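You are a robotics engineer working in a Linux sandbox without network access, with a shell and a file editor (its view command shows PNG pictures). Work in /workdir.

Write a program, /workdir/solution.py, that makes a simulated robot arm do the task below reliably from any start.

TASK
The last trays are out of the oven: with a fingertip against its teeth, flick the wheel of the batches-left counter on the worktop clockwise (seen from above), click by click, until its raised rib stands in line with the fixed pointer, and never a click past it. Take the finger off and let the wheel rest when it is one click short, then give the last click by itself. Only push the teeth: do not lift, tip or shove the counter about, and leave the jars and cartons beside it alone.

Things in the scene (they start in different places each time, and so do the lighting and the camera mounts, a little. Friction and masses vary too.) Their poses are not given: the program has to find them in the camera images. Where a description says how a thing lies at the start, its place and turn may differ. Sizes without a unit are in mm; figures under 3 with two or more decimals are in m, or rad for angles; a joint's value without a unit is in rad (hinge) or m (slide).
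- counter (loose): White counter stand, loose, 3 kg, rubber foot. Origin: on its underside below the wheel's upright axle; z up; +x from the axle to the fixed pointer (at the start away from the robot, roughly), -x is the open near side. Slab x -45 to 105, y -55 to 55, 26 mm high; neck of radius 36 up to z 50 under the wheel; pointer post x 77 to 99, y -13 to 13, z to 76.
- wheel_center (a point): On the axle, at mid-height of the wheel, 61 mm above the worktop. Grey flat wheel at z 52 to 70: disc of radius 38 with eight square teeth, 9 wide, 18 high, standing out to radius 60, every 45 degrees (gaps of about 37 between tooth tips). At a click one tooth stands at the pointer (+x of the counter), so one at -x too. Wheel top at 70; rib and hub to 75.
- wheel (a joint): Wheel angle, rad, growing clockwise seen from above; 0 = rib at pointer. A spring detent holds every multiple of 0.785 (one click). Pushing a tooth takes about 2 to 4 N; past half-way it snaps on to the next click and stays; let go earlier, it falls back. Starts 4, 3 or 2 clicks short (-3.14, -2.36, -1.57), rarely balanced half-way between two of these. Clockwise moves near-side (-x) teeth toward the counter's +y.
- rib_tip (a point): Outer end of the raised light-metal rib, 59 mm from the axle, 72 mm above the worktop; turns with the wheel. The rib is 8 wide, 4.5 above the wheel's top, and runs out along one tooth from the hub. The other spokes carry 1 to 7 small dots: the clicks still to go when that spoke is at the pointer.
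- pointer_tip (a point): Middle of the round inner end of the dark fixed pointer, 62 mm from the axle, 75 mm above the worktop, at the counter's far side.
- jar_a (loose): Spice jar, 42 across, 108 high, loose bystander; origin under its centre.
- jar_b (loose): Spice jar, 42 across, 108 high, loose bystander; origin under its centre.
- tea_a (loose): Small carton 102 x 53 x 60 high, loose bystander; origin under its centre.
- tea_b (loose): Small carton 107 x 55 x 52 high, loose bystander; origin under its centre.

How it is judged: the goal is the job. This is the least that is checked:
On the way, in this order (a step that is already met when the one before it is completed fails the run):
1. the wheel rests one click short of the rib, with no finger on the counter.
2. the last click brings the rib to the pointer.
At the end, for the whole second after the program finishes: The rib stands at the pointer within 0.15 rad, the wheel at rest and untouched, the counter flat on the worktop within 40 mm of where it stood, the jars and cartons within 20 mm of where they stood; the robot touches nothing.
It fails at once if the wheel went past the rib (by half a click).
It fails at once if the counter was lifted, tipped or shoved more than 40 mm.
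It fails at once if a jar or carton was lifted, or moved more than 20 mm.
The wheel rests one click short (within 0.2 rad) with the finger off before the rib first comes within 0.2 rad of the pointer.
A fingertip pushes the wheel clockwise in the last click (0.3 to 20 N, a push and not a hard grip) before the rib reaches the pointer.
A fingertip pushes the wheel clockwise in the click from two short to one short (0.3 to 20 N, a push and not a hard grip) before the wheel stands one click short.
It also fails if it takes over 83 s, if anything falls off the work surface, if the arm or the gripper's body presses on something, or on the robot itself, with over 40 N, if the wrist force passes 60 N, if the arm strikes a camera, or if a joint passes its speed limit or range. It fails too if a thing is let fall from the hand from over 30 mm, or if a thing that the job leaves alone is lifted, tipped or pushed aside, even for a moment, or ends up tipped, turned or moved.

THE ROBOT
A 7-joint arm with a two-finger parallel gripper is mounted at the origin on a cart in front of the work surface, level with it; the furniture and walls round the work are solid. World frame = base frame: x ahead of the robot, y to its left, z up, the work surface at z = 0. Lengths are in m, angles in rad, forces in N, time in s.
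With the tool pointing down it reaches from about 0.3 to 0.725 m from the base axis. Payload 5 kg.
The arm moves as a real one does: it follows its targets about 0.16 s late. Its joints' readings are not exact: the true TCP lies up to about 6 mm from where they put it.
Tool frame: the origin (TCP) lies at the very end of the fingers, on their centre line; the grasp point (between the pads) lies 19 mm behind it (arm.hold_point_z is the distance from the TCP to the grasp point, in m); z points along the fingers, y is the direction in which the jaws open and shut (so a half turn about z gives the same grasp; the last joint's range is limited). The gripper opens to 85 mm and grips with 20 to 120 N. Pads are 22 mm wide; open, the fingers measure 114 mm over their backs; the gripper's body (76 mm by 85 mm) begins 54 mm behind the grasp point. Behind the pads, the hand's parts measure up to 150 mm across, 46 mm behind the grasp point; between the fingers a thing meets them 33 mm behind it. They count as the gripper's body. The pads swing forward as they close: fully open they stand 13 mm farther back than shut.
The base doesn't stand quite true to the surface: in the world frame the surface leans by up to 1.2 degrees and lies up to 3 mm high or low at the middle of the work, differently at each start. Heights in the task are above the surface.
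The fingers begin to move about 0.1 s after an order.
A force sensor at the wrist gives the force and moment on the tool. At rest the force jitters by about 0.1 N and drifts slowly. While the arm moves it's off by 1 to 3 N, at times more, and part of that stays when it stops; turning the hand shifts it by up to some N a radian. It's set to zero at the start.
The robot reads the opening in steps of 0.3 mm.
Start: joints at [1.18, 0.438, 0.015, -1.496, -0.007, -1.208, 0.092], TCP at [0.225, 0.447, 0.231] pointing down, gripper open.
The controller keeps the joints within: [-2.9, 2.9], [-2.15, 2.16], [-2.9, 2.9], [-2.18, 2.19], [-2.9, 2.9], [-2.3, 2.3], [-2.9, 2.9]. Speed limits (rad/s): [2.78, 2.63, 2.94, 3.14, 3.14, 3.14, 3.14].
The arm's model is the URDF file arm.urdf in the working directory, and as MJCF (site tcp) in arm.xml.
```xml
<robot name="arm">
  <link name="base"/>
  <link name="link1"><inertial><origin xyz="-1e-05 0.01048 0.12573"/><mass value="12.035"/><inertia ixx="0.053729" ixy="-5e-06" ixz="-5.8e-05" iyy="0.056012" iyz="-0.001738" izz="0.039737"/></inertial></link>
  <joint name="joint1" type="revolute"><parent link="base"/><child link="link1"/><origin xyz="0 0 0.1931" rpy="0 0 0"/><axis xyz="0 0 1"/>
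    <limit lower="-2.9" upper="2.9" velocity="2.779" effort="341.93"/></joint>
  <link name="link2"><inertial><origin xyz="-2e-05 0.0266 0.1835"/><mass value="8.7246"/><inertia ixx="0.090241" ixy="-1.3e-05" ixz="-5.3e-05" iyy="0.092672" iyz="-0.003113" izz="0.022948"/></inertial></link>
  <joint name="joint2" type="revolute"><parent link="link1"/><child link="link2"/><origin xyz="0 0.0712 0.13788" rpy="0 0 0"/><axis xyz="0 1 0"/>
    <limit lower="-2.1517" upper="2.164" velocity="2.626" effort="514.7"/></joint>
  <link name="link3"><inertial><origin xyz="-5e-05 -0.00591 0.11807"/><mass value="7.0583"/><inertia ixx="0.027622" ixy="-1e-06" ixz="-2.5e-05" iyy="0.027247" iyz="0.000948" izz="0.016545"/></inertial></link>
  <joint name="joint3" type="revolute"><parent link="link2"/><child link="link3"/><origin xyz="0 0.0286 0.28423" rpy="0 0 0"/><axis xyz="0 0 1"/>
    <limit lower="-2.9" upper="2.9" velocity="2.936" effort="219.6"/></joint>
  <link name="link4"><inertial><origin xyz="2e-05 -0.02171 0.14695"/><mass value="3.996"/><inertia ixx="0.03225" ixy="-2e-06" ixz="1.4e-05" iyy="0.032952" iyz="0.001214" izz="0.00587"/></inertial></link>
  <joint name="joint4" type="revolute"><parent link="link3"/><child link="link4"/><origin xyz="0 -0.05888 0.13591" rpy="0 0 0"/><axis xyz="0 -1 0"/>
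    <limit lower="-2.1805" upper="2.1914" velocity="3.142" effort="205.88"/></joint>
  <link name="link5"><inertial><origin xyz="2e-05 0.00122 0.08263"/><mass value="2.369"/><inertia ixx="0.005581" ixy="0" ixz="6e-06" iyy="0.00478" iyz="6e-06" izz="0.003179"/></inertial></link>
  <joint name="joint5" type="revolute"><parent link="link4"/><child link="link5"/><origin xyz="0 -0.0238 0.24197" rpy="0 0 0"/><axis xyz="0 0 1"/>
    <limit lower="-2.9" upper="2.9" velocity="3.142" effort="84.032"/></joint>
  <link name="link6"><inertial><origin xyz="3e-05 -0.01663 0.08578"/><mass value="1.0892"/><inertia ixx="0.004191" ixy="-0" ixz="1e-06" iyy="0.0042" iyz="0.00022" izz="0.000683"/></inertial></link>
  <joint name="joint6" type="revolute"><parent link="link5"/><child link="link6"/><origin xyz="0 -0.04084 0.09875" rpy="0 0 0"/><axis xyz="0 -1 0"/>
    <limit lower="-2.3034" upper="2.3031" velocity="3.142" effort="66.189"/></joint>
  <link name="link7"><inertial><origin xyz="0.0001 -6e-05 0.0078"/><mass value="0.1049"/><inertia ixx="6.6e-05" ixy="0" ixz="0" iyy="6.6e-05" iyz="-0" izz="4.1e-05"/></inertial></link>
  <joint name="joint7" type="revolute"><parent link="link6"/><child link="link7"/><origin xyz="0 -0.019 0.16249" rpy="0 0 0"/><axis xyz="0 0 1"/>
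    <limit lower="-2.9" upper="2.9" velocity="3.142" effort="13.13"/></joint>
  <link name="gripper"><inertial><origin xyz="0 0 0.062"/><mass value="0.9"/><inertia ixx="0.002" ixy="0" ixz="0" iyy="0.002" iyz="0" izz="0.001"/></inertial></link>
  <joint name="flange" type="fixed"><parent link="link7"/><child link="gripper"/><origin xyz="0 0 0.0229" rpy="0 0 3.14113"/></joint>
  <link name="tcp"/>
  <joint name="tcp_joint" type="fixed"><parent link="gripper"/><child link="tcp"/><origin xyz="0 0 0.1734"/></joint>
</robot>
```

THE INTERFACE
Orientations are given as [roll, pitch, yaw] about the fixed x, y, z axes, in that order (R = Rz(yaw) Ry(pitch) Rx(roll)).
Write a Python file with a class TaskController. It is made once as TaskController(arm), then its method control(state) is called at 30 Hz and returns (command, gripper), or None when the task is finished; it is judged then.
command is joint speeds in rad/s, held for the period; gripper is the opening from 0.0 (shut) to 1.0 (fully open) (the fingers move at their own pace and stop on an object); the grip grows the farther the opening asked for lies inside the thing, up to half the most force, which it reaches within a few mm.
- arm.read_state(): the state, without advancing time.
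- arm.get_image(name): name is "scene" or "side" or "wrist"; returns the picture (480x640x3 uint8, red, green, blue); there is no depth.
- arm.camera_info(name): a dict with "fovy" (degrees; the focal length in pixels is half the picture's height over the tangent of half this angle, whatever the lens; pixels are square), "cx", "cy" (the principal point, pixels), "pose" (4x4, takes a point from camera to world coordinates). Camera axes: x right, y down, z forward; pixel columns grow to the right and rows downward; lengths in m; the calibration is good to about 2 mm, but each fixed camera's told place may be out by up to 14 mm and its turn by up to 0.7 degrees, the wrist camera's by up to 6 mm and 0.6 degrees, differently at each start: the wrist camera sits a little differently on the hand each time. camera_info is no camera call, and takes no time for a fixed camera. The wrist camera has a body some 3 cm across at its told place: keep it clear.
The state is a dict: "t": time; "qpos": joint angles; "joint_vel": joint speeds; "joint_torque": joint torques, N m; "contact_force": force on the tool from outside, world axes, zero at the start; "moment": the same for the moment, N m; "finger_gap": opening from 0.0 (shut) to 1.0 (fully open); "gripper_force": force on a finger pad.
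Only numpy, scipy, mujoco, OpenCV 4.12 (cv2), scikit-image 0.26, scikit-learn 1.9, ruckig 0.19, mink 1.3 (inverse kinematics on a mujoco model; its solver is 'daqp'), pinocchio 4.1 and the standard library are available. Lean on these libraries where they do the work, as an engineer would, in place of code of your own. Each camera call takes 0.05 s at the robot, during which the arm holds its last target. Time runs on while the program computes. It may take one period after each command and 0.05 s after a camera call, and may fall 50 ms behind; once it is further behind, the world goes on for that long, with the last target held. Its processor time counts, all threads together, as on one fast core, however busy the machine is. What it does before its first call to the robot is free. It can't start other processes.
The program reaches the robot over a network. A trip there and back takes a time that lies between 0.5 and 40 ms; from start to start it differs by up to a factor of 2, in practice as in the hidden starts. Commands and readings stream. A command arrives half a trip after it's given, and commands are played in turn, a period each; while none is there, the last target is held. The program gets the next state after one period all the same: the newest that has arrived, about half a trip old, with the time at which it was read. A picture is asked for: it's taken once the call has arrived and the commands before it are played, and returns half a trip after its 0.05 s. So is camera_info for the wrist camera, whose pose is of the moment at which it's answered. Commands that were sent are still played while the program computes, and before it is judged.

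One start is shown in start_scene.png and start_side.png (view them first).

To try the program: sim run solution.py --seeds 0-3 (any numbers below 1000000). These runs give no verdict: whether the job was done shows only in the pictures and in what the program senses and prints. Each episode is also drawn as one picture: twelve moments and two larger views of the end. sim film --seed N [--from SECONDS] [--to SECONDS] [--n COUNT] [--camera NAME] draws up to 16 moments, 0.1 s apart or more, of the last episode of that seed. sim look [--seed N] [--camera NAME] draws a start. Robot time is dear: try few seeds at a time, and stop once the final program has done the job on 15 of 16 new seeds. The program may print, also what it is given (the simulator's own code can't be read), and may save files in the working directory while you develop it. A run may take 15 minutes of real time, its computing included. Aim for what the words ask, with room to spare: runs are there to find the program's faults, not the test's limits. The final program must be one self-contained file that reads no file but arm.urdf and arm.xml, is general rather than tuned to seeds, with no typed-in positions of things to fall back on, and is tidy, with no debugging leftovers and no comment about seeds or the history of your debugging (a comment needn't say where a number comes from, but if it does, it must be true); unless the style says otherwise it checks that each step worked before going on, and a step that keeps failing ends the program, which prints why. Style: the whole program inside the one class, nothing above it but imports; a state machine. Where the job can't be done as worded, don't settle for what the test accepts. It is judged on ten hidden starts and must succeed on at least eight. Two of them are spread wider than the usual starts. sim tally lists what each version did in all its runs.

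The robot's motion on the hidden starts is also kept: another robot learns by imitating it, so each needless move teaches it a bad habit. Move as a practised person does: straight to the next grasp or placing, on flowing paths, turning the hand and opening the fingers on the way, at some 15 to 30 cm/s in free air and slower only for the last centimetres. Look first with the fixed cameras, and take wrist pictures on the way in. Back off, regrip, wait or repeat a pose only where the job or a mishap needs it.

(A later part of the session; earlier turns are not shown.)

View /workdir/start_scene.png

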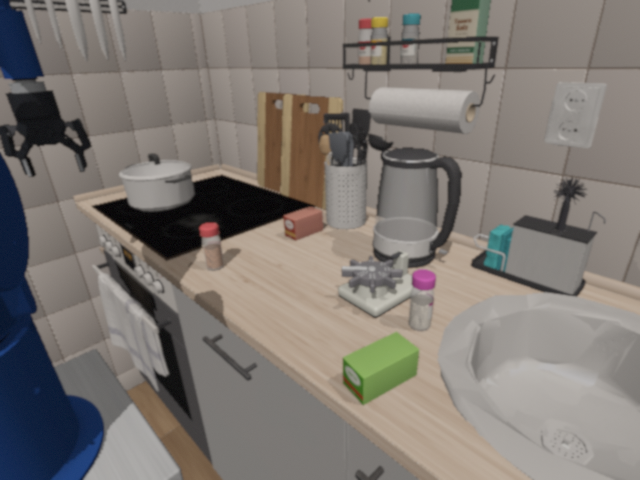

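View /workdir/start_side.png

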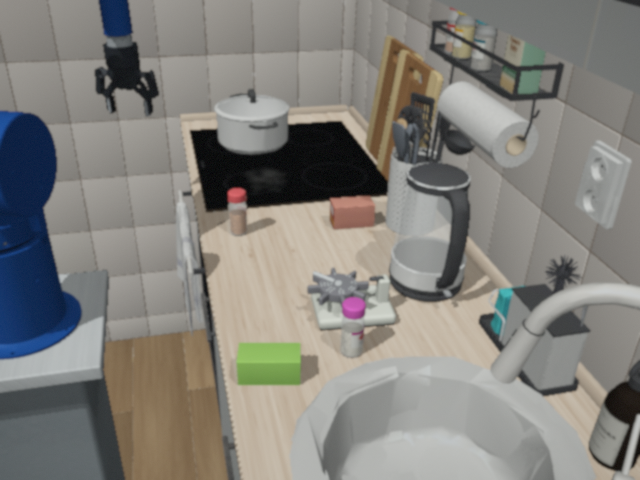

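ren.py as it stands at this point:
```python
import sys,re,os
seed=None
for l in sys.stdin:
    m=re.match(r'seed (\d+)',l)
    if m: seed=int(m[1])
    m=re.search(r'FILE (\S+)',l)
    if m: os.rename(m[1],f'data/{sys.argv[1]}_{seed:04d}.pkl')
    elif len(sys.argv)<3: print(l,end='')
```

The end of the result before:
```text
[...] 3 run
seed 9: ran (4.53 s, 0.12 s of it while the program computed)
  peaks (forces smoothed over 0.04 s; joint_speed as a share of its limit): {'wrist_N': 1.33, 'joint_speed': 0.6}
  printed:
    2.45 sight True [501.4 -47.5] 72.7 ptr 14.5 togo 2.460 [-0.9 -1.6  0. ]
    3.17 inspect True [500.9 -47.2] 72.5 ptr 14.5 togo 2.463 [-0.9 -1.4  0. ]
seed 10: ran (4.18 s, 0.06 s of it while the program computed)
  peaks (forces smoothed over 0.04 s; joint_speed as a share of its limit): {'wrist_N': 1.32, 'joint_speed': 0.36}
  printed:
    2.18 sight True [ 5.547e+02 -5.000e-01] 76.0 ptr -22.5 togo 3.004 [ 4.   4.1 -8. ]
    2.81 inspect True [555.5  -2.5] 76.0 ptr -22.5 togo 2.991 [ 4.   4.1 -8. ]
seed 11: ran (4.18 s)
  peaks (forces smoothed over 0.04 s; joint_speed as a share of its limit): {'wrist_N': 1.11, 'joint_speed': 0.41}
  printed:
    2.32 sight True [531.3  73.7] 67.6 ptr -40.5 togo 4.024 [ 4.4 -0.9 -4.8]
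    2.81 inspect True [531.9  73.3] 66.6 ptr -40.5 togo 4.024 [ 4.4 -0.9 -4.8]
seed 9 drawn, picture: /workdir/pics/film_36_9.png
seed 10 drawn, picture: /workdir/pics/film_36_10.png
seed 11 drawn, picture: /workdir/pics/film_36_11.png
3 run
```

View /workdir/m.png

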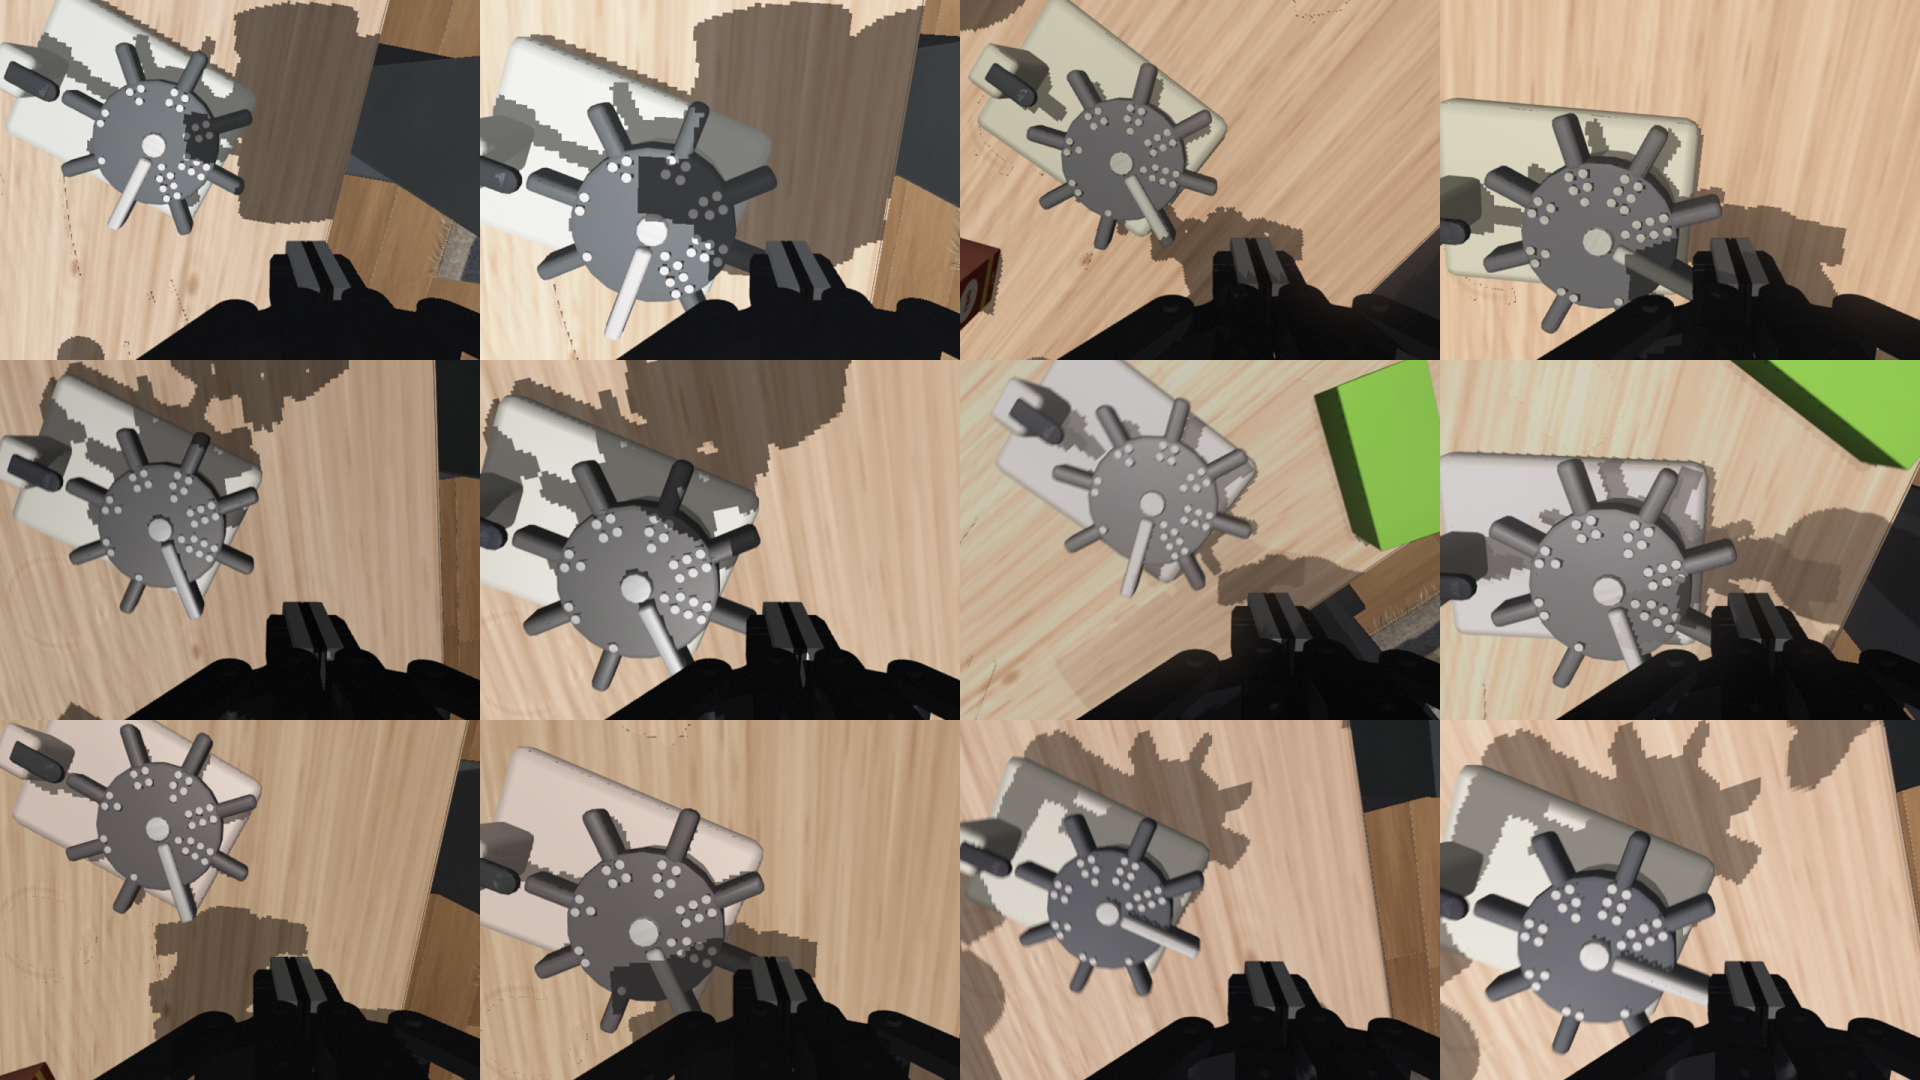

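```bash
cd /workdir; cat > tr.py <<'E'
import pickle,sys,numpy as np
np.set_printoptions(precision=1,suppress=True,floatmode='fixed')
g=pickle.load(open(sys.argv[1],'rb')); f0=None
for l in g['log']:
    if l['st']['t']<float(sys.argv[2]) or l['st']['t']>float(sys.argv[3]): continue
    if f0 is None: f0=l['st']['contact_force']
    p=np.array(l['pose']); c=l['cmd']; b=p[3]; F=l['st']['contact_force']-f0; rad=np.array([-np.cos(b),-np.sin(b)]); tan=np.array([-np.sin(b),np.cos(b)]); e=(p[:2]-l['axle'])*1e3
    print('%.2f %-8s cmd z %5.1f b %5.1f | z %5.1f b %5.1f err r %4.1f t %4.1f | F r %4.1f t %4.1f z %4.1f  g %.1f'%(l['st']['t'],l['phase'],(c[2]-l['top'])*1e3,np.degrees(c[3]-l['ptr']),(p[2]-l['top'])*1e3,np.degrees(b-l['ptr']),e@rad,e@tan,F[:2]@rad,F[:2]@tan,F[2],l['st']['gripper_force']))
E
python mk.py False; sim run dev.py --seeds 0-1 | python ren.py r; python tr.py data/r_0000.pkl 2.5 9
```

```text
seed 0: ran (12.82 s)
  peaks (forces smoothed over 0.04 s; joint_speed as a share of its limit): {'wrist_N': 24.1, 'joint_speed': 0.63}
  printed:
    2.08 sight True [490.   32.3] 73.2 ptr -18.0 togo 2.009 [ 1.6 -0.8  1.6]
    2.75 inspect True [490.4  31.1] 73.4 ptr -18.0 togo 2.003 [ 1.6 -0.8  1.6]
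    Trying again: the wheel resists too much.
    4.58 inspect True [489.9  33.3] 72.6 ptr -18.0 togo 1.944 
    Trying again: the wheel resists too much.
    6.30 inspect True [489.5  34.6] 72.9 ptr -18.0 togo 1.912 
    8.70 inspect True [489.7  35. ] 72.5 ptr -18.0 togo 0.904 
    9.22 rest True [489.4  34.6] 73.2 ptr -18.0 togo 0.916 
    11.45 confirm True [490.5  34.5] 72.5 ptr -18.0 togo -0.086 
    Done: the rib stands at the pointer (-0.067 rad).
seed 1: ran (6.88 s)
  peaks (forces smoothed over 0.04 s; joint_speed as a share of its limit): {'wrist_N': 1.46, 'joint_speed': 0.63}
  printed:
    2.05 sight True [575.9  56.9] 72.0 ptr 2.0 togo 3.479 [ 1.9  4.7 -1.6]
    2.67 inspect True [577.8  53.7] 72.6 ptr 2.0 togo 3.480 [ 1.9  4.7 -1.6]
    4.77 inspect False [577.8  53.7] 72.6  
    Trying again: the wrist camera cannot read the wheel.
    5.23 inspect False [577.8  53.7] 72.6  
    Trying again: the wrist camera cannot read the wheel.
    5.33 inspect False [577.8  53.7] 72.6  
    Trying again: the wrist camera cannot read the wheel.
    5.43 inspect False [577.8  53.7] 72.6  
    Trying again: the wrist camera cannot read the wheel.
    5.53 inspect False [577.8  53.7] 72.6  
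    Giving up: the wrist camera cannot read the wheel.
seed 0 drawn, picture: /workdir/pics/film_38_0.png
seed 1 drawn, picture: /workdir/pics/film_38_1.png
2 run
2.52 inspect  cmd z  29.9 b  22.2 | z  56.5 b  21.7 err r -9.5 t  0.1 | F r  0.0 t  0.0 z  0.0  g 0.0
2.55 inspect  cmd z  26.1 b  22.3 | z  52.3 b  21.7 err r -9.0 t  0.0 | F r -0.1 t  0.3 z  0.1  g 0.0
2.58 inspect  cmd z  22.8 b  22.4 | z  48.0 b  21.8 err r -8.2 t  0.0 | F r  0.1 t  0.4 z  0.3  g 0.0
2.62 inspect  cmd z  20.2 b  22.5 | z  43.9 b  21.9 err r -7.4 t  0.1 | F r  0.1 t  0.2 z -0.2  g 0.0
2.65 inspect  cmd z  18.4 b  22.6 | z  39.8 b  22.0 err r -6.7 t  0.1 | F r -0.3 t  0.3 z  0.0  g 0.0
2.68 inspect  cmd z  17.4 b  22.8 | z  35.9 b  22.1 err r -6.1 t  0.1 | F r  0.2 t  0.4 z -0.6  g 0.0
2.72 inspect  cmd z  17.1 b  22.9 | z  32.2 b  22.2 err r -5.5 t  0.2 | F r -0.4 t  1.4 z -1.0  g 0.0
2.75 dip      cmd z  16.7 b  22.9 | z  28.4 b  22.3 err r -4.5 t  1.4 | F r -0.5 t  1.0 z -0.9  g 0.0
2.84 dip      cmd z  16.7 b  22.8 | z  21.0 b  22.6 err r -2.0 t  1.7 | F r  0.1 t  0.3 z -0.4  g 0.0
2.88 dip      cmd z  16.4 b  22.6 | z  19.4 b  22.7 err r -1.2 t  1.8 | F r  0.1 t  0.1 z -0.6  g 0.0
2.91 dip      cmd z  15.6 b  22.6 | z  18.4 b  22.7 err r -0.7 t  1.8 | F r -0.1 t  0.0 z -0.4  g 0.0
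2.94 dip      cmd z  14.1 b  22.6 | z  17.9 b  22.8 err r -0.7 t  1.8 | F r -0.4 t  0.5 z -0.3  g 0.0
2.98 dip      cmd z  11.9 b  22.6 | z  17.9 b  22.8 err r -0.9 t  1.8 | F r -0.1 t  0.3 z  0.0  g 0.0
3.01 dip      cmd z   9.4 b  22.6 | z  18.0 b  22.8 err r -1.3 t  1.9 | F r  0.2 t  0.1 z  0.2  g 0.0
3.04 dip      cmd z   6.7 b  22.6 | z  18.0 b  22.8 err r -1.9 t  1.9 | F r -0.2 t  0.5 z  0.6  g 0.0
3.08 dip      cmd z   4.1 b  22.6 | z  17.6 b  22.7 err r -2.4 t  1.7 | F r -0.5 t  0.8 z  0.6  g 0.0
3.11 dip      cmd z   1.4 b  22.6 | z  16.8 b  22.7 err r -2.8 t  1.6 | F r -0.8 t  0.9 z  0.5  g 0.0
3.14 dip      cmd z  -1.3 b  22.6 | z  15.3 b  22.7 err r -3.0 t  1.3 | F r -0.3 t  0.3 z  0.6  g 0.0
3.17 dip      cmd z  -3.9 b  22.6 | z  13.2 b  22.7 err r -2.8 t  1.1 | F r -0.1 t  0.2 z  0.1  g 0.0
3.21 dip      cmd z  -6.6 b  22.6 | z  10.6 b  22.6 err r -2.5 t  0.9 | F r  0.2 t -0.1 z  0.4  g 0.0
3.24 dip      cmd z  -9.3 b  22.6 | z   7.7 b  22.6 err r -2.0 t  0.7 | F r -0.4 t  0.2 z  0.5  g 0.0
3.27 dip      cmd z -11.7 b  22.6 | z   4.6 b  22.6 err r -1.5 t  0.4 | F r -0.2 t  0.4 z  0.6  g 0.0
3.31 dip      cmd z -13.7 b  22.6 | z   1.5 b  22.6 err r -1.0 t  0.0 | F r -0.5 t -0.3 z -0.2  g 0.0
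3.34 push     cmd z -15.1 b  22.6 | z  -1.7 b  22.6 err r -0.6 t -0.3 | F r -0.0 t -0.3 z -0.3  g 0.0
3.38 push     cmd z -15.8 b  22.4 | z  -4.7 b  22.6 err r -0.3 t -0.4 | F r  0.5 t -0.2 z -0.3  g 0.0
3.41 push     cmd z -16.0 b  21.9 | z  -7.5 b  22.6 err r -0.0 t -0.5 | F r  0.7 t  0.1 z  0.1  g 0.0
3.44 push     cmd z -16.0 b  21.1 | z -10.1 b  22.6 err r  0.2 t -0.6 | F r  0.1 t  0.4 z  0.2  g 0.0
3.48 push     cmd z -16.0 b  19.7 | z -12.4 b  22.6 err r  0.5 t -0.6 | F r  0.0 t  0.7 z -0.5  g 0.0
3.51 push     cmd z -16.0 b  17.9 | z -14.2 b  22.5 err r  0.7 t -0.6 | F r -0.2 t  0.7 z -0.8  g 0.0
3.54 push     cmd z -16.0 b  15.9 | z -15.4 b  22.2 err r  0.9 t -1.0 | F r -0.1 t  0.3 z -1.1  g 0.0
3.58 push     cmd z -16.0 b  13.6 | z -16.1 b  21.5 err r  0.9 t -1.8 | F r  0.1 t  0.1 z -0.4  g 0.0
3.61 push     cmd z -16.0 b  11.3 | z -16.4 b  20.5 err r  0.7 t -2.7 | F r  0.4 t  0.2 z -1.1  g 0.0
3.64 push     cmd z -16.0 b   9.0 | z -16.4 b  19.2 err r  0.3 t -3.7 | F r  0.7 t -0.4 z -0.9  g 0.0
3.67 push     cmd z -16.0 b   6.7 | z -16.4 b  17.7 err r  0.1 t -4.5 | F r  1.0 t -0.5 z -0.0  g 0.0
3.71 push     cmd z -16.0 b   4.4 | z -16.4 b  15.9 err r  0.0 t -5.0 | F r  0.6 t -1.0 z  0.1  g 0.0
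3.74 push     cmd z -16.0 b   2.1 | z -16.4 b  14.0 err r  0.0 t -5.3 | F r  1.0 t -0.7 z -0.1  g 0.0
3.77 push     cmd z -16.0 b  -0.1 | z -16.4 b  12.0 err r  0.2 t -5.4 | F r  0.4 t -2.4 z  0.6  g 1.0
3.81 lift     cmd z -15.9 b  -0.1 | z -16.5 b   9.9 err r  0.4 t -5.6 | F r -4.1 t -12.9 z  0.8  g 5.7
3.84 lift     cmd z -15.6 b   0.1 | z -16.7 b   7.7 err r  0.8 t -6.0 | F r -5.7 t -15.1 z  5.4  g 6.7
3.88 lift     cmd z -14.5 b   0.8 | z -16.9 b   5.5 err r  1.0 t -6.5 | F r -2.8 t -16.1 z  9.1  g 7.7
3.91 lift     cmd z -12.7 b   2.0 | z -17.0 b   3.7 err r  1.0 t -6.8 | F r  1.4 t -19.6 z 12.0  g 9.7
3.94 lift     cmd z -10.1 b   3.6 | z -17.1 b   2.5 err r  1.0 t -6.7 | F r  6.3 t -20.4 z 14.6  g 10.5
3.98 lift     cmd z  -6.8 b   5.3 | z -17.1 b   1.8 err r  0.9 t -6.1 | F r  2.7 t -0.1 z -0.2  g 0.2
4.01 lift     cmd z  -2.9 b   7.0 | z -16.9 b   1.6 err r  0.7 t -5.6 | F r  2.5 t -2.4 z -0.4  g 0.8
4.04 lift     cmd z   1.0 b   8.4 | z -16.8 b   1.7 err r  0.5 t -5.2 | F r  1.1 t -0.1 z  0.1  g 0.3
4.08 lift     cmd z   5.0 b   9.3 | z -16.7 b   2.4 err r  1.4 t -4.9 | F r  0.8 t -1.3 z -0.2  g 0.5
4.11 lift     cmd z   8.7 b   9.8 | z -16.1 b   3.6 err r  2.6 t -4.3 | F r  1.0 t -1.4 z -0.9  g 0.5
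4.14 lift     cmd z  11.9 b   9.9 | z -14.7 b   4.8 err r  3.7 t -3.9 | F r  1.5 t -2.3 z -1.8  g 0.4
4.17 inspect  cmd z  14.3 b   9.9 | z -12.5 b   5.9 err r  4.4 t -3.6 | F r  1.8 t -1.9 z -1.2  g 0.4
4.21 inspect  cmd z  15.9 b  10.0 | z  -9.5 b   7.0 err r  4.8 t -3.5 | F r  1.2 t -1.6 z -1.0  g 0.6
4.24 inspect  cmd z  16.7 b  10.4 | z  -5.9 b   7.7 err r  4.7 t -3.6 | F r  1.6 t -2.0 z -0.4  g 0.6
4.28 inspect  cmd z  17.0 b  11.4 | z  -2.0 b   8.3 err r  4.2 t -3.6 | F r  1.2 t -0.5 z  0.7  g 0.0
4.31 inspect  cmd z  17.0 b  12.9 | z   1.8 b   8.7 err r  3.5 t -3.5 | F r  1.2 t -0.2 z -0.4  g 0.0
4.34 inspect  cmd z  17.0 b  14.8 | z   5.5 b   9.2 err r  2.8 t -3.2 | F r  1.8 t -0.7 z -0.3  g 0.0
4.38 inspect  cmd z  17.0 b  16.9 | z   8.7 b   9.7 err r  2.0 t -2.7 | F r  2.2 t  0.5 z  0.6  g 0.0
4.41 inspect  cmd z  17.0 b  18.8 | z  11.4 b  10.5 err r  0.9 t -2.0 | F r  1.7 t  0.8 z  0.8  g 0.0
4.44 inspect  cmd z  17.0 b  20.5 | z  13.2 b  11.5 err r  0.2 t -1.4 | F r  0.6 t  0.3 z  0.6  g 0.0
4.47 inspect  cmd z  17.0 b  21.7 | z  14.2 b  12.9 err r -0.0 t -1.0 | F r  0.8 t  1.0 z -0.3  g 0.0
4.51 inspect  cmd z  17.0 b  22.4 | z  14.7 b  14.4 err r -0.2 t -0.7 | F r  0.6 t  0.4 z -0.1  g 0.0
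4.54 inspect  cmd z  17.0 b  22.6 | z  14.9 b  16.0 err r -0.3 t -0.7 | F r  0.2 t  1.1 z -0.1  g 0.0
4.58 dip      cmd z  17.8 b  22.6 | z  15.8 b  17.5 err r -0.9 t -3.0 | F r  0.5 t  0.5 z -0.6  g 0.0
4.67 dip      cmd z  17.5 b  22.2 | z  15.7 b  20.4 err r -0.7 t -4.2 | F r  0.2 t -0.6 z -0.5  g 0.0
4.70 dip      cmd z  16.6 b  21.6 | z  15.7 b  21.0 err r -0.7 t -4.5 | F r  0.3 t -0.2 z  0.2  g 0.0
4.73 dip      cmd z  15.0 b  21.0 | z  15.7 b  21.4 err r -0.6 t -4.7 | F r -0.3 t -0.1 z  0.4  g 0.0
4.77 dip      cmd z  12.8 b  20.4 | z  15.7 b  21.6 err r -0.4 t -4.8 | F r  0.4 t -0.2 z -0.1  g 0.0
4.80 dip      cmd z  10.2 b  20.1 | z  15.7 b  21.6 err r -0.3 t -4.7 | F r -0.1 t  0.7 z -0.1  g 0.0
4.83 dip      cmd z   7.5 b  20.0 | z  15.7 b  21.6 err r -0.3 t -4.8 | F r  0.1 t  0.4 z -0.1  g 0.0
4.87 dip      cmd z   4.9 b  20.0 | z  15.7 b  21.2 err r -0.3 t -5.2 | F r  0.1 t -0.2 z  0.1  g 0.0
4.90 dip      cmd z   2.2 b  20.0 | z  15.7 b  20.7 err r -0.4 t -5.4 | F r -0.1 t -0.0 z  0.1  g 0.0
4.93 dip      cmd z  -0.5 b  20.0 | z  15.7 b  20.4 err r -0.8 t -5.2 | F r  0.4 t  0.7 z  0.7  g 0.0
4.97 dip      cmd z  -3.1 b  20.0 | z  15.4 b  20.2 err r -2.2 t -4.6 | F r -0.1 t  0.3 z  1.0  g 0.0
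5.00 dip      cmd z  -5.8 b  20.0 | z  14.2 b  20.0 err r -3.5 t -4.0 | F r -0.6 t  0.0 z  0.9  g 0.0
5.03 dip      cmd z  -8.5 b  20.0 | z  12.2 b  19.9 err r -3.8 t -3.4 | F r -0.4 t  0.2 z  0.4  g 0.0
5.07 dip      cmd z -11.0 b  20.0 | z   9.4 b  19.9 err r -3.4 t -2.9 | F r -0.2 t -0.2 z -0.3  g 0.0
5.10 dip      cmd z -13.2 b  20.0 | z   6.1 b  19.9 err r -2.8 t -2.7 | F r  1.0 t  0.5 z -0.4  g 0.0
5.13 push     cmd z -14.7 b  20.0 | z   2.5 b  19.8 err r -2.0 t -2.5 | F r  1.3 t  0.0 z -0.8  g 0.0
5.17 push     cmd z -15.6 b  19.8 | z  -1.1 b  19.8 err r -1.3 t -2.4 | F r  1.0 t -1.1 z -0.7  g 0.0
5.20 push     cmd z -16.0 b  19.3 | z  -4.7 b  19.8 err r -0.7 t -2.2 | F r  0.3 t -0.6 z -0.6  g 0.0
5.23 push     cmd z -16.0 b  18.4 | z  -8.0 b  19.8 err r -0.2 t -1.9 | F r -0.0 t -0.4 z -0.2  g 0.0
5.27 push     cmd z -16.0 b  17.1 | z -10.9 b  19.8 err r  0.3 t -1.5 | F r -0.2 t -0.6 z -0.3  g 0.0
5.30 push     cmd z -16.0 b  15.3 | z -13.2 b  19.7 err r  0.6 t -1.3 | F r -0.2 t  0.0 z -0.8  g 0.0
5.33 push     cmd z -16.0 b  13.2 | z -15.0 b  19.4 err r  0.9 t -1.2 | F r  0.3 t  0.1 z -0.8  g 0.0
5.37 push     cmd z -16.0 b  11.0 | z -16.0 b  18.8 err r  1.0 t -1.2 | F r  0.5 t  0.1 z -0.2  g 0.0
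5.40 push     cmd z -16.0 b   8.7 | z -16.5 b  17.9 err r  0.8 t -1.3 | F r  0.9 t  0.5 z -1.0  g 0.0
5.43 push     cmd z -16.0 b   6.4 | z -16.7 b  16.7 err r  0.7 t -1.6 | F r  0.6 t -0.2 z -0.2  g 0.0
5.47 push     cmd z -16.0 b   4.1 | z -16.6 b  15.2 err r  0.7 t -1.8 | F r  1.1 t -0.4 z  0.1  g 0.0
5.50 push     cmd z -16.0 b   1.8 | z -16.6 b  13.5 err r  0.9 t -1.9 | F r  1.5 t -0.9 z  0.0  g 0.0
5.53 push     cmd z -16.0 b  -0.5 | z -16.6 b  11.6 err r  1.1 t -2.1 | F r -1.9 t -7.4 z  0.2  g 2.9
5.57 lift     cmd z -15.9 b  -0.5 | z -16.7 b   9.6 err r  1.5 t -2.3 | F r -2.9 t -15.2 z  2.0  g 6.3
5.60 lift     cmd z -15.6 b  -0.2 | z -16.9 b   7.5 err r  2.0 t -2.6 | F r -4.1 t -14.5 z  5.2  g 6.2
5.63 lift     cmd z -14.5 b   0.5 | z -17.1 b   5.4 err r  2.4 t -2.9 | F r -2.1 t -16.7 z  8.2  g 7.5
5.67 lift     cmd z -12.7 b   1.7 | z -17.3 b   3.7 err r  2.5 t -2.4 | F r  1.3 t -0.0 z  0.7  g 0.6
5.70 lift     cmd z -10.1 b   3.3 | z -17.3 b   2.5 err r  2.5 t -1.8 | F r  2.1 t -1.4 z  0.7  g 0.6
5.73 lift     cmd z  -6.8 b   5.0 | z -17.3 b   1.9 err r  2.3 t -1.0 | F r  1.4 t -1.5 z  0.9  g 0.4
5.77 lift     cmd z  -2.9 b   6.7 | z -17.0 b   1.7 err r  2.1 t -0.3 | F r  2.3 t -1.2 z -0.3  g 0.6
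5.80 lift     cmd z   1.0 b   8.1 | z -16.9 b   1.8 err r  2.0 t -0.1 | F r  1.1 t -0.3 z -0.1  g 0.1
5.83 lift     cmd z   5.0 b   9.0 | z -16.7 b   2.5 err r  2.8 t  0.3 | F r  0.8 t -2.4 z -1.2  g 0.8
5.87 lift     cmd z   8.7 b   9.5 | z -16.1 b   3.7 err r  3.8 t  0.7 | F r  1.5 t -1.1 z -0.7  g 0.1
5.90 lift     cmd z  11.9 b   9.6 | z -14.6 b   4.8 err r  4.6 t  1.0 | F r  1.6 t -1.9 z -0.4  g 0.3
5.93 inspect  cmd z  14.3 b   9.6 | z -12.3 b   6.0 err r  5.2 t  1.2 | F r  1.0 t -0.4 z -0.4  g 0.4
5.97 inspect  cmd z  15.9 b   9.7 | z  -9.2 b   7.0 err r  5.4 t  1.1 | F r  0.9 t -1.2 z -0.1  g 0.5
6.00 inspect  cmd z  16.7 b  10.1 | z  -5.6 b   7.8 err r  5.2 t  0.9 | F r  1.2 t -0.6 z -0.3  g 0.6
6.03 inspect  cmd z  17.0 b  11.1 | z  -1.7 b   8.4 err r  4.7 t  0.9 | F r  1.4 t -0.8 z  0.5  g 0.3
6.07 inspect  cmd z  17.0 b  12.5 | z   2.2 b   8.8 err r  3.9 t  1.0 | F r  1.5 t  0.4 z  0.6  g 0.0
6.10 inspect  cmd z  17.0 b  14.2 | z   5.8 b   9.3 err r  3.1 t  1.3 | F r  1.2 t  0.5 z  0.7  g 0.0
6.13 inspect  cmd z  17.0 b  16.0 | z   9.0 b   9.8 err r  2.2 t  1.6 | F r  1.9 t -0.4 z  0.6  g 0.0
6.17 inspect  cmd z  17.0 b  17.6 | z  11.6 b  10.5 err r  1.2 t  2.1 | F r  1.5 t -0.2 z  1.2  g 0.0
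6.20 inspect  cmd z  17.0 b  18.9 | z  13.3 b  11.5 err r  0.5 t  2.5 | F r  0.9 t  0.1 z  1.0  g 0.0
6.23 inspect  cmd z  17.0 b  19.6 | z  14.3 b  12.7 err r  0.1 t  2.8 | F r  1.7 t -0.3 z  0.5  g 0.0
6.27 inspect  cmd z  17.0 b  19.9 | z  14.9 b  14.0 err r -0.1 t  2.9 | F r  1.7 t -0.3 z  0.2  g 0.0
6.30 dip      cmd z  16.6 b  19.9 | z  14.7 b  15.3 err r -0.7 t  1.5 | F r  1.4 t -0.5 z  0.3  g 0.0
6.40 dip      cmd z  16.2 b  19.6 | z  14.6 b  18.2 err r -1.0 t  0.5 | F r  0.5 t -0.0 z -0.3  g 0.0
6.43 dip      cmd z  15.3 b  19.2 | z  14.7 b  18.8 err r -1.1 t  0.2 | F r  0.7 t  0.0 z -0.1  g 0.0
6.47 dip      cmd z  13.7 b  18.8 | z  14.6 b  19.1 err r -1.0 t  0.0 | F r  0.7 t  0.0 z  0.2  g 0.0
6.50 dip      cmd z  11.5 b  18.6 | z  14.6 b  19.3 err r -0.9 t -0.1 | F r  0.7 t  0.2 z  0.0  g 0.0
6.53 dip      cmd z   9.0 b  18.5 | z  14.6 b  19.4 err r -0.8 t -0.2 | F r  0.3 t  0.1 z  0.3  g 0.0
6.57 dip      cmd z   6.3 b  18.5 | z  14.6 b  19.4 err r -0.8 t -0.2 | F r  0.4 t  0.1 z -0.0  g 0.0
6.60 dip      cmd z   3.6 b  18.5 | z  14.6 b  19.3 err r -0.8 t -0.2 | F r  0.4 t  0.2 z  0.2  g 0.0
6.63 dip      cmd z   1.0 b  18.5 | z  14.6 b  19.0 err r -0.8 t -0.5 | F r  0.5 t  0.5 z  0.1  g 0.0
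6.67 dip      cmd z  -1.7 b  18.5 | z  14.6 b  18.9 err r -1.3 t -0.6 | F r  0.3 t  0.1 z  0.6  g 0.0
6.70 dip      cmd z  -4.4 b  18.5 | z  14.2 b  18.7 err r -2.6 t -0.5 | F r -0.7 t  0.3 z  1.2  g 0.0
6.73 dip      cmd z  -7.0 b  18.5 | z  12.9 b  18.6 err r -3.7 t -0.4 | F r -0.0 t  0.1 z  1.0  g 0.0
6.77 dip      cmd z  -9.7 b  18.5 | z  10.8 b  18.6 err r -3.9 t -0.5 | F r  0.1 t  0.1 z  0.4  g 0.0
6.80 dip      cmd z -12.1 b  18.5 | z   7.9 b  18.5 err r -3.5 t -0.6 | F r  0.6 t  0.0 z  0.4  g 0.0
6.83 push     cmd z -14.0 b  18.5 | z   4.6 b  18.5 err r -2.8 t -0.7 | F r  0.1 t -0.1 z  0.7  g 0.0
6.87 push     cmd z -15.2 b  18.3 | z   1.0 b  18.4 err r -2.0 t -0.9 | F r  0.3 t  0.4 z  1.1  g 0.0
6.90 push     cmd z -15.8 b  17.9 | z  -2.6 b  18.4 err r -1.4 t -1.0 | F r  0.9 t  0.2 z  1.3  g 0.0
6.93 push     cmd z -16.0 b  17.0 | z  -6.1 b  18.4 err r -0.8 t -1.1 | F r  0.4 t  0.4 z  0.5  g 0.0
6.97 push     cmd z -16.0 b  15.6 | z  -9.3 b  18.3 err r -0.2 t -1.3 | F r  0.5 t  0.1 z -0.1  g 0.0
7.00 push     cmd z -16.0 b  13.9 | z -12.0 b  18.2 err r  0.3 t -1.6 | F r  0.5 t  0.2 z -0.2  g 0.0
7.03 push     cmd z -16.0 b  11.8 | z -14.1 b  17.8 err r  0.7 t -1.7 | F r  0.1 t -0.8 z -0.3  g 0.0
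7.07 push     cmd z -16.0 b   9.5 | z -15.5 b  17.3 err r  0.9 t -1.9 | F r  0.9 t -0.1 z -0.0  g 0.0
7.10 push     cmd z -16.0 b   7.2 | z -16.3 b  16.4 err r  0.9 t -2.1 | F r  0.5 t  0.2 z  0.3  g 0.0
7.13 push     cmd z -16.0 b   4.9 | z -16.7 b  15.2 err r  0.9 t -2.3 | F r  1.2 t  0.1 z  0.7  g 0.0
7.17 push     cmd z -16.0 b   2.6 | z -16.9 b  13.7 err r  1.0 t -2.5 | F r  0.6 t  0.7 z  1.3  g 0.0
7.20 push     cmd z -16.0 b   0.4 | z -17.0 b  12.0 err r  1.2 t -2.6 | F r  1.3 t -0.2 z  0.2  g 0.0
7.23 push     cmd z -16.0 b  -1.9 | z -17.1 b  10.1 err r  1.6 t -2.7 | F r  1.1 t  0.2 z -0.2  g 0.4
7.27 push     cmd z -16.0 b  -4.2 | z -17.2 b   8.1 err r  2.0 t -3.0 | F r -1.4 t -8.4 z  2.1  g 3.8
7.30 push     cmd z -16.0 b  -6.5 | z -17.4 b   6.0 err r  2.6 t -3.2 | F r  2.6 t -2.1 z -0.2  g 1.1
7.33 push     cmd z -16.0 b  -8.8 | z -17.6 b   3.9 err r  2.8 t -3.4 | F r  1.0 t -4.5 z  1.3  g 1.3
7.37 push     cmd z -16.0 b -11.1 | z -17.6 b   1.7 err r  2.7 t -3.2 | F r  3.0 t -1.7 z  0.9  g 0.9
7.40 push     cmd z -16.0 b -13.4 | z -17.6 b  -0.5 err r  2.2 t -2.9 | F r  4.3 t -1.9 z  1.2  g 1.0
7.43 push     cmd z -16.0 b -15.7 | z -17.5 b  -2.8 err r  1.6 t -2.5 | F r  5.0 t -2.0 z  0.1  g 1.2
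7.47 push     cmd z -16.0 b -18.0 | z -17.4 b  -5.0 err r  0.9 t -2.0 | F r  4.0 t -1.0 z  0.2  g 0.5
7.50 push     cmd z -16.0 b -20.2 | z -17.4 b  -7.3 err r  0.5 t -1.7 | F r  3.2 t -1.4 z  0.3  g 0.5
7.53 push     cmd z -16.0 b -22.2 | z -17.4 b  -9.5 err r  0.4 t -1.7 | F r  3.3 t -1.2 z -0.1  g 0.5
7.57 push     cmd z -16.0 b -23.9 | z -17.3 b -11.8 err r  0.4 t -1.6 | F r  3.7 t -1.7 z -0.6  g 0.6
7.60 push     cmd z -16.0 b -25.1 | z -17.3 b -14.1 err r  0.2 t -1.6 | F r  4.0 t -2.2 z -0.4  g 0.5
7.63 push     cmd z -16.0 b -25.9 | z -17.3 b -16.3 err r  0.2 t -1.5 | F r  4.1 t -2.4 z -0.4  g 0.0
7.67 lift     cmd z -15.9 b -26.3 | z -17.3 b -18.4 err r  0.1 t -1.3 | F r  4.4 t -2.6 z -0.7  g 0.1
7.70 lift     cmd z -15.6 b -26.5 | z -17.3 b -20.3 err r -0.0 t -1.1 | F r  4.0 t -1.9 z -0.5  g 0.0
7.73 lift     cmd z -14.5 b -26.5 | z -17.4 b -21.9 err r -0.0 t -0.9 | F r  4.4 t -1.8 z  0.2  g 0.0
7.77 lift     cmd z -12.7 b -26.5 | z -17.5 b -23.2 err r -0.0 t -0.6 | F r  4.1 t -2.2 z  0.1  g 0.0
7.80 lift     cmd z -10.1 b -26.5 | z -17.5 b -24.2 err r -0.0 t -0.5 | F r  3.9 t -1.8 z  0.1  g 0.0
7.83 lift     cmd z  -6.8 b -26.5 | z -17.5 b -24.9 err r  0.1 t -0.6 | F r  3.9 t -2.2 z  0.0  g 0.0
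7.87 lift     cmd z  -2.9 b -26.5 | z -17.3 b -25.4 err r  0.3 t -1.0 | F r  3.6 t -2.3 z  0.3  g 0.0
7.90 lift     cmd z   1.0 b -26.5 | z -17.1 b -25.8 err r  0.7 t -1.8 | F r  4.2 t -2.3 z  0.1  g 0.0
7.93 lift     cmd z   5.0 b -26.5 | z -16.8 b -26.0 err r  1.3 t -2.9 | F r  4.5 t -2.3 z -0.3  g 0.0
7.97 lift     cmd z   8.7 b -26.5 | z -15.9 b -26.2 err r  1.8 t -3.9 | F r  4.0 t -3.1 z -0.6  g 0.0
8.00 lift     cmd z  11.9 b -26.5 | z -14.0 b -26.3 err r  2.0 t -4.4 | F r  4.2 t -3.5 z -0.8  g 0.0
8.03 inspect  cmd z  14.3 b -26.4 | z -11.1 b -26.4 err r  1.9 t -4.4 | F r  3.8 t -3.4 z -1.1  g 0.0
8.07 inspect  cmd z  15.9 b -26.2 | z  -7.3 b -26.4 err r  1.6 t -3.9 | F r  4.8 t -2.7 z -0.6  g 0.0
8.10 inspect  cmd z  16.7 b -25.5 | z  -2.7 b -26.5 err r  1.1 t -3.1 | F r  4.0 t -2.7 z  0.2  g 0.0
8.13 inspect  cmd z  17.0 b -24.2 | z   2.1 b -26.5 err r  0.5 t -2.0 | F r  3.9 t -3.4 z -0.0  g 0.0
8.17 inspect  cmd z  17.0 b -22.3 | z   6.8 b -26.5 err r -0.2 t -0.9 | F r  4.4 t -3.4 z  0.7  g 0.0
8.20 inspect  cmd z  17.0 b -19.8 | z  11.0 b -26.5 err r -0.8 t  0.1 | F r  4.5 t -2.9 z  0.9  g 0.0
8.23 inspect  cmd z  17.0 b -16.7 | z  14.3 b -26.0 err r -1.2 t  1.2 | F r  3.8 t -2.5 z  1.5  g 0.0
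8.27 inspect  cmd z  17.0 b -13.2 | z  16.8 b -25.1 err r -1.4 t  2.5 | F r  3.9 t -2.9 z  0.1  g 0.0
8.30 inspect  cmd z  17.0 b  -9.6 | z  18.7 b -23.8 err r -1.8 t  4.3 | F r  3.2 t -2.8 z  0.4  g 0.0
8.33 inspect  cmd z  17.0 b  -6.0 | z  20.1 b -21.9 err r -2.1 t  6.5 | F r  2.5 t -2.4 z  1.2  g 0.0
8.37 inspect  cmd z  17.0 b  -2.3 | z  20.8 b -19.6 err r -2.1 t  8.0 | F r  3.0 t -2.3 z  0.3  g 0.0
8.40 inspect  cmd z  17.0 b   1.3 | z  20.8 b -16.9 err r -1.6 t  8.5 | F r  3.0 t -1.3 z  1.3  g 0.0
8.43 inspect  cmd z  17.0 b   4.9 | z  20.4 b -13.9 err r -0.8 t  8.1 | F r  3.6 t -2.2 z  0.2  g 0.0
8.47 inspect  cmd z  17.0 b   8.4 | z  19.9 b -10.7 err r  0.0 t  7.3 | F r  3.9 t -1.8 z -0.0  g 0.0
8.50 inspect  cmd z  17.0 b  11.6 | z  19.5 b  -7.4 err r  0.7 t  6.4 | F r  3.7 t -1.2 z -0.1  g 0.0
8.53 inspect  cmd z  17.0 b  14.2 | z  19.3 b  -4.0 err r  0.7 t  6.1 | F r  3.2 t -0.1 z -0.8  g 0.0
8.57 inspect  cmd z  17.0 b  16.1 | z  19.3 b  -0.6 err r  0.3 t  5.9 | F r  1.5 t -0.9 z -1.1  g 0.0
8.60 inspect  cmd z  17.0 b  17.5 | z  19.4 b   2.7 err r -0.1 t  5.7 | F r  1.5 t -1.2 z -0.7  g 0.0
8.63 inspect  cmd z  17.0 b  18.2 | z  19.6 b   5.9 err r -0.5 t  5.3 | F r  1.1 t -2.0 z -1.1  g 0.0
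8.67 inspect  cmd z  17.0 b  18.5 | z  19.7 b   8.8 err r -0.9 t  4.9 | F r  1.2 t -1.3 z -0.9  g 0.0
8.70 rest     cmd z  17.4 b  18.5 | z  20.3 b  11.3 err r -1.1 t  4.1 | F r  1.2 t -1.3 z  0.5  g 0.0
8.79 rest     cmd z  17.4 b  18.5 | z  20.5 b  15.8 err r -1.7 t  2.9 | F r -0.1 t -0.2 z  0.1  g 0.0
8.82 rest     cmd z  17.4 b  18.5 | z  20.4 b  16.7 err r -1.7 t  2.7 | F r  0.6 t  0.1 z -0.7  g 0.0
8.86 rest     cmd z  17.4 b  18.5 | z  20.4 b  17.3 err r -1.8 t  2.7 | F r  0.8 t  0.0 z -0.5  g 0.0
8.89 rest     cmd z  17.4 b  18.5 | z  20.3 b  17.8 err r -1.8 t  2.9 | F r  0.7 t -0.1 z  0.1  g 0.0
8.93 rest     cmd z  17.4 b  18.5 | z  20.3 b  18.1 err r -2.0 t  3.2 | F r  0.6 t  0.2 z  0.5  g 0.0
8.96 rest     cmd z  17.4 b  18.5 | z  20.2 b  18.4 err r -2.2 t  3.3 | F r  0.3 t  0.0 z  0.2  g 0.0
8.99 rest     cmd z  17.4 b  18.5 | z  20.0 b  18.5 err r -2.0 t  3.4 | F r  0.4 t  0.0 z  0.5  g 0.0
```

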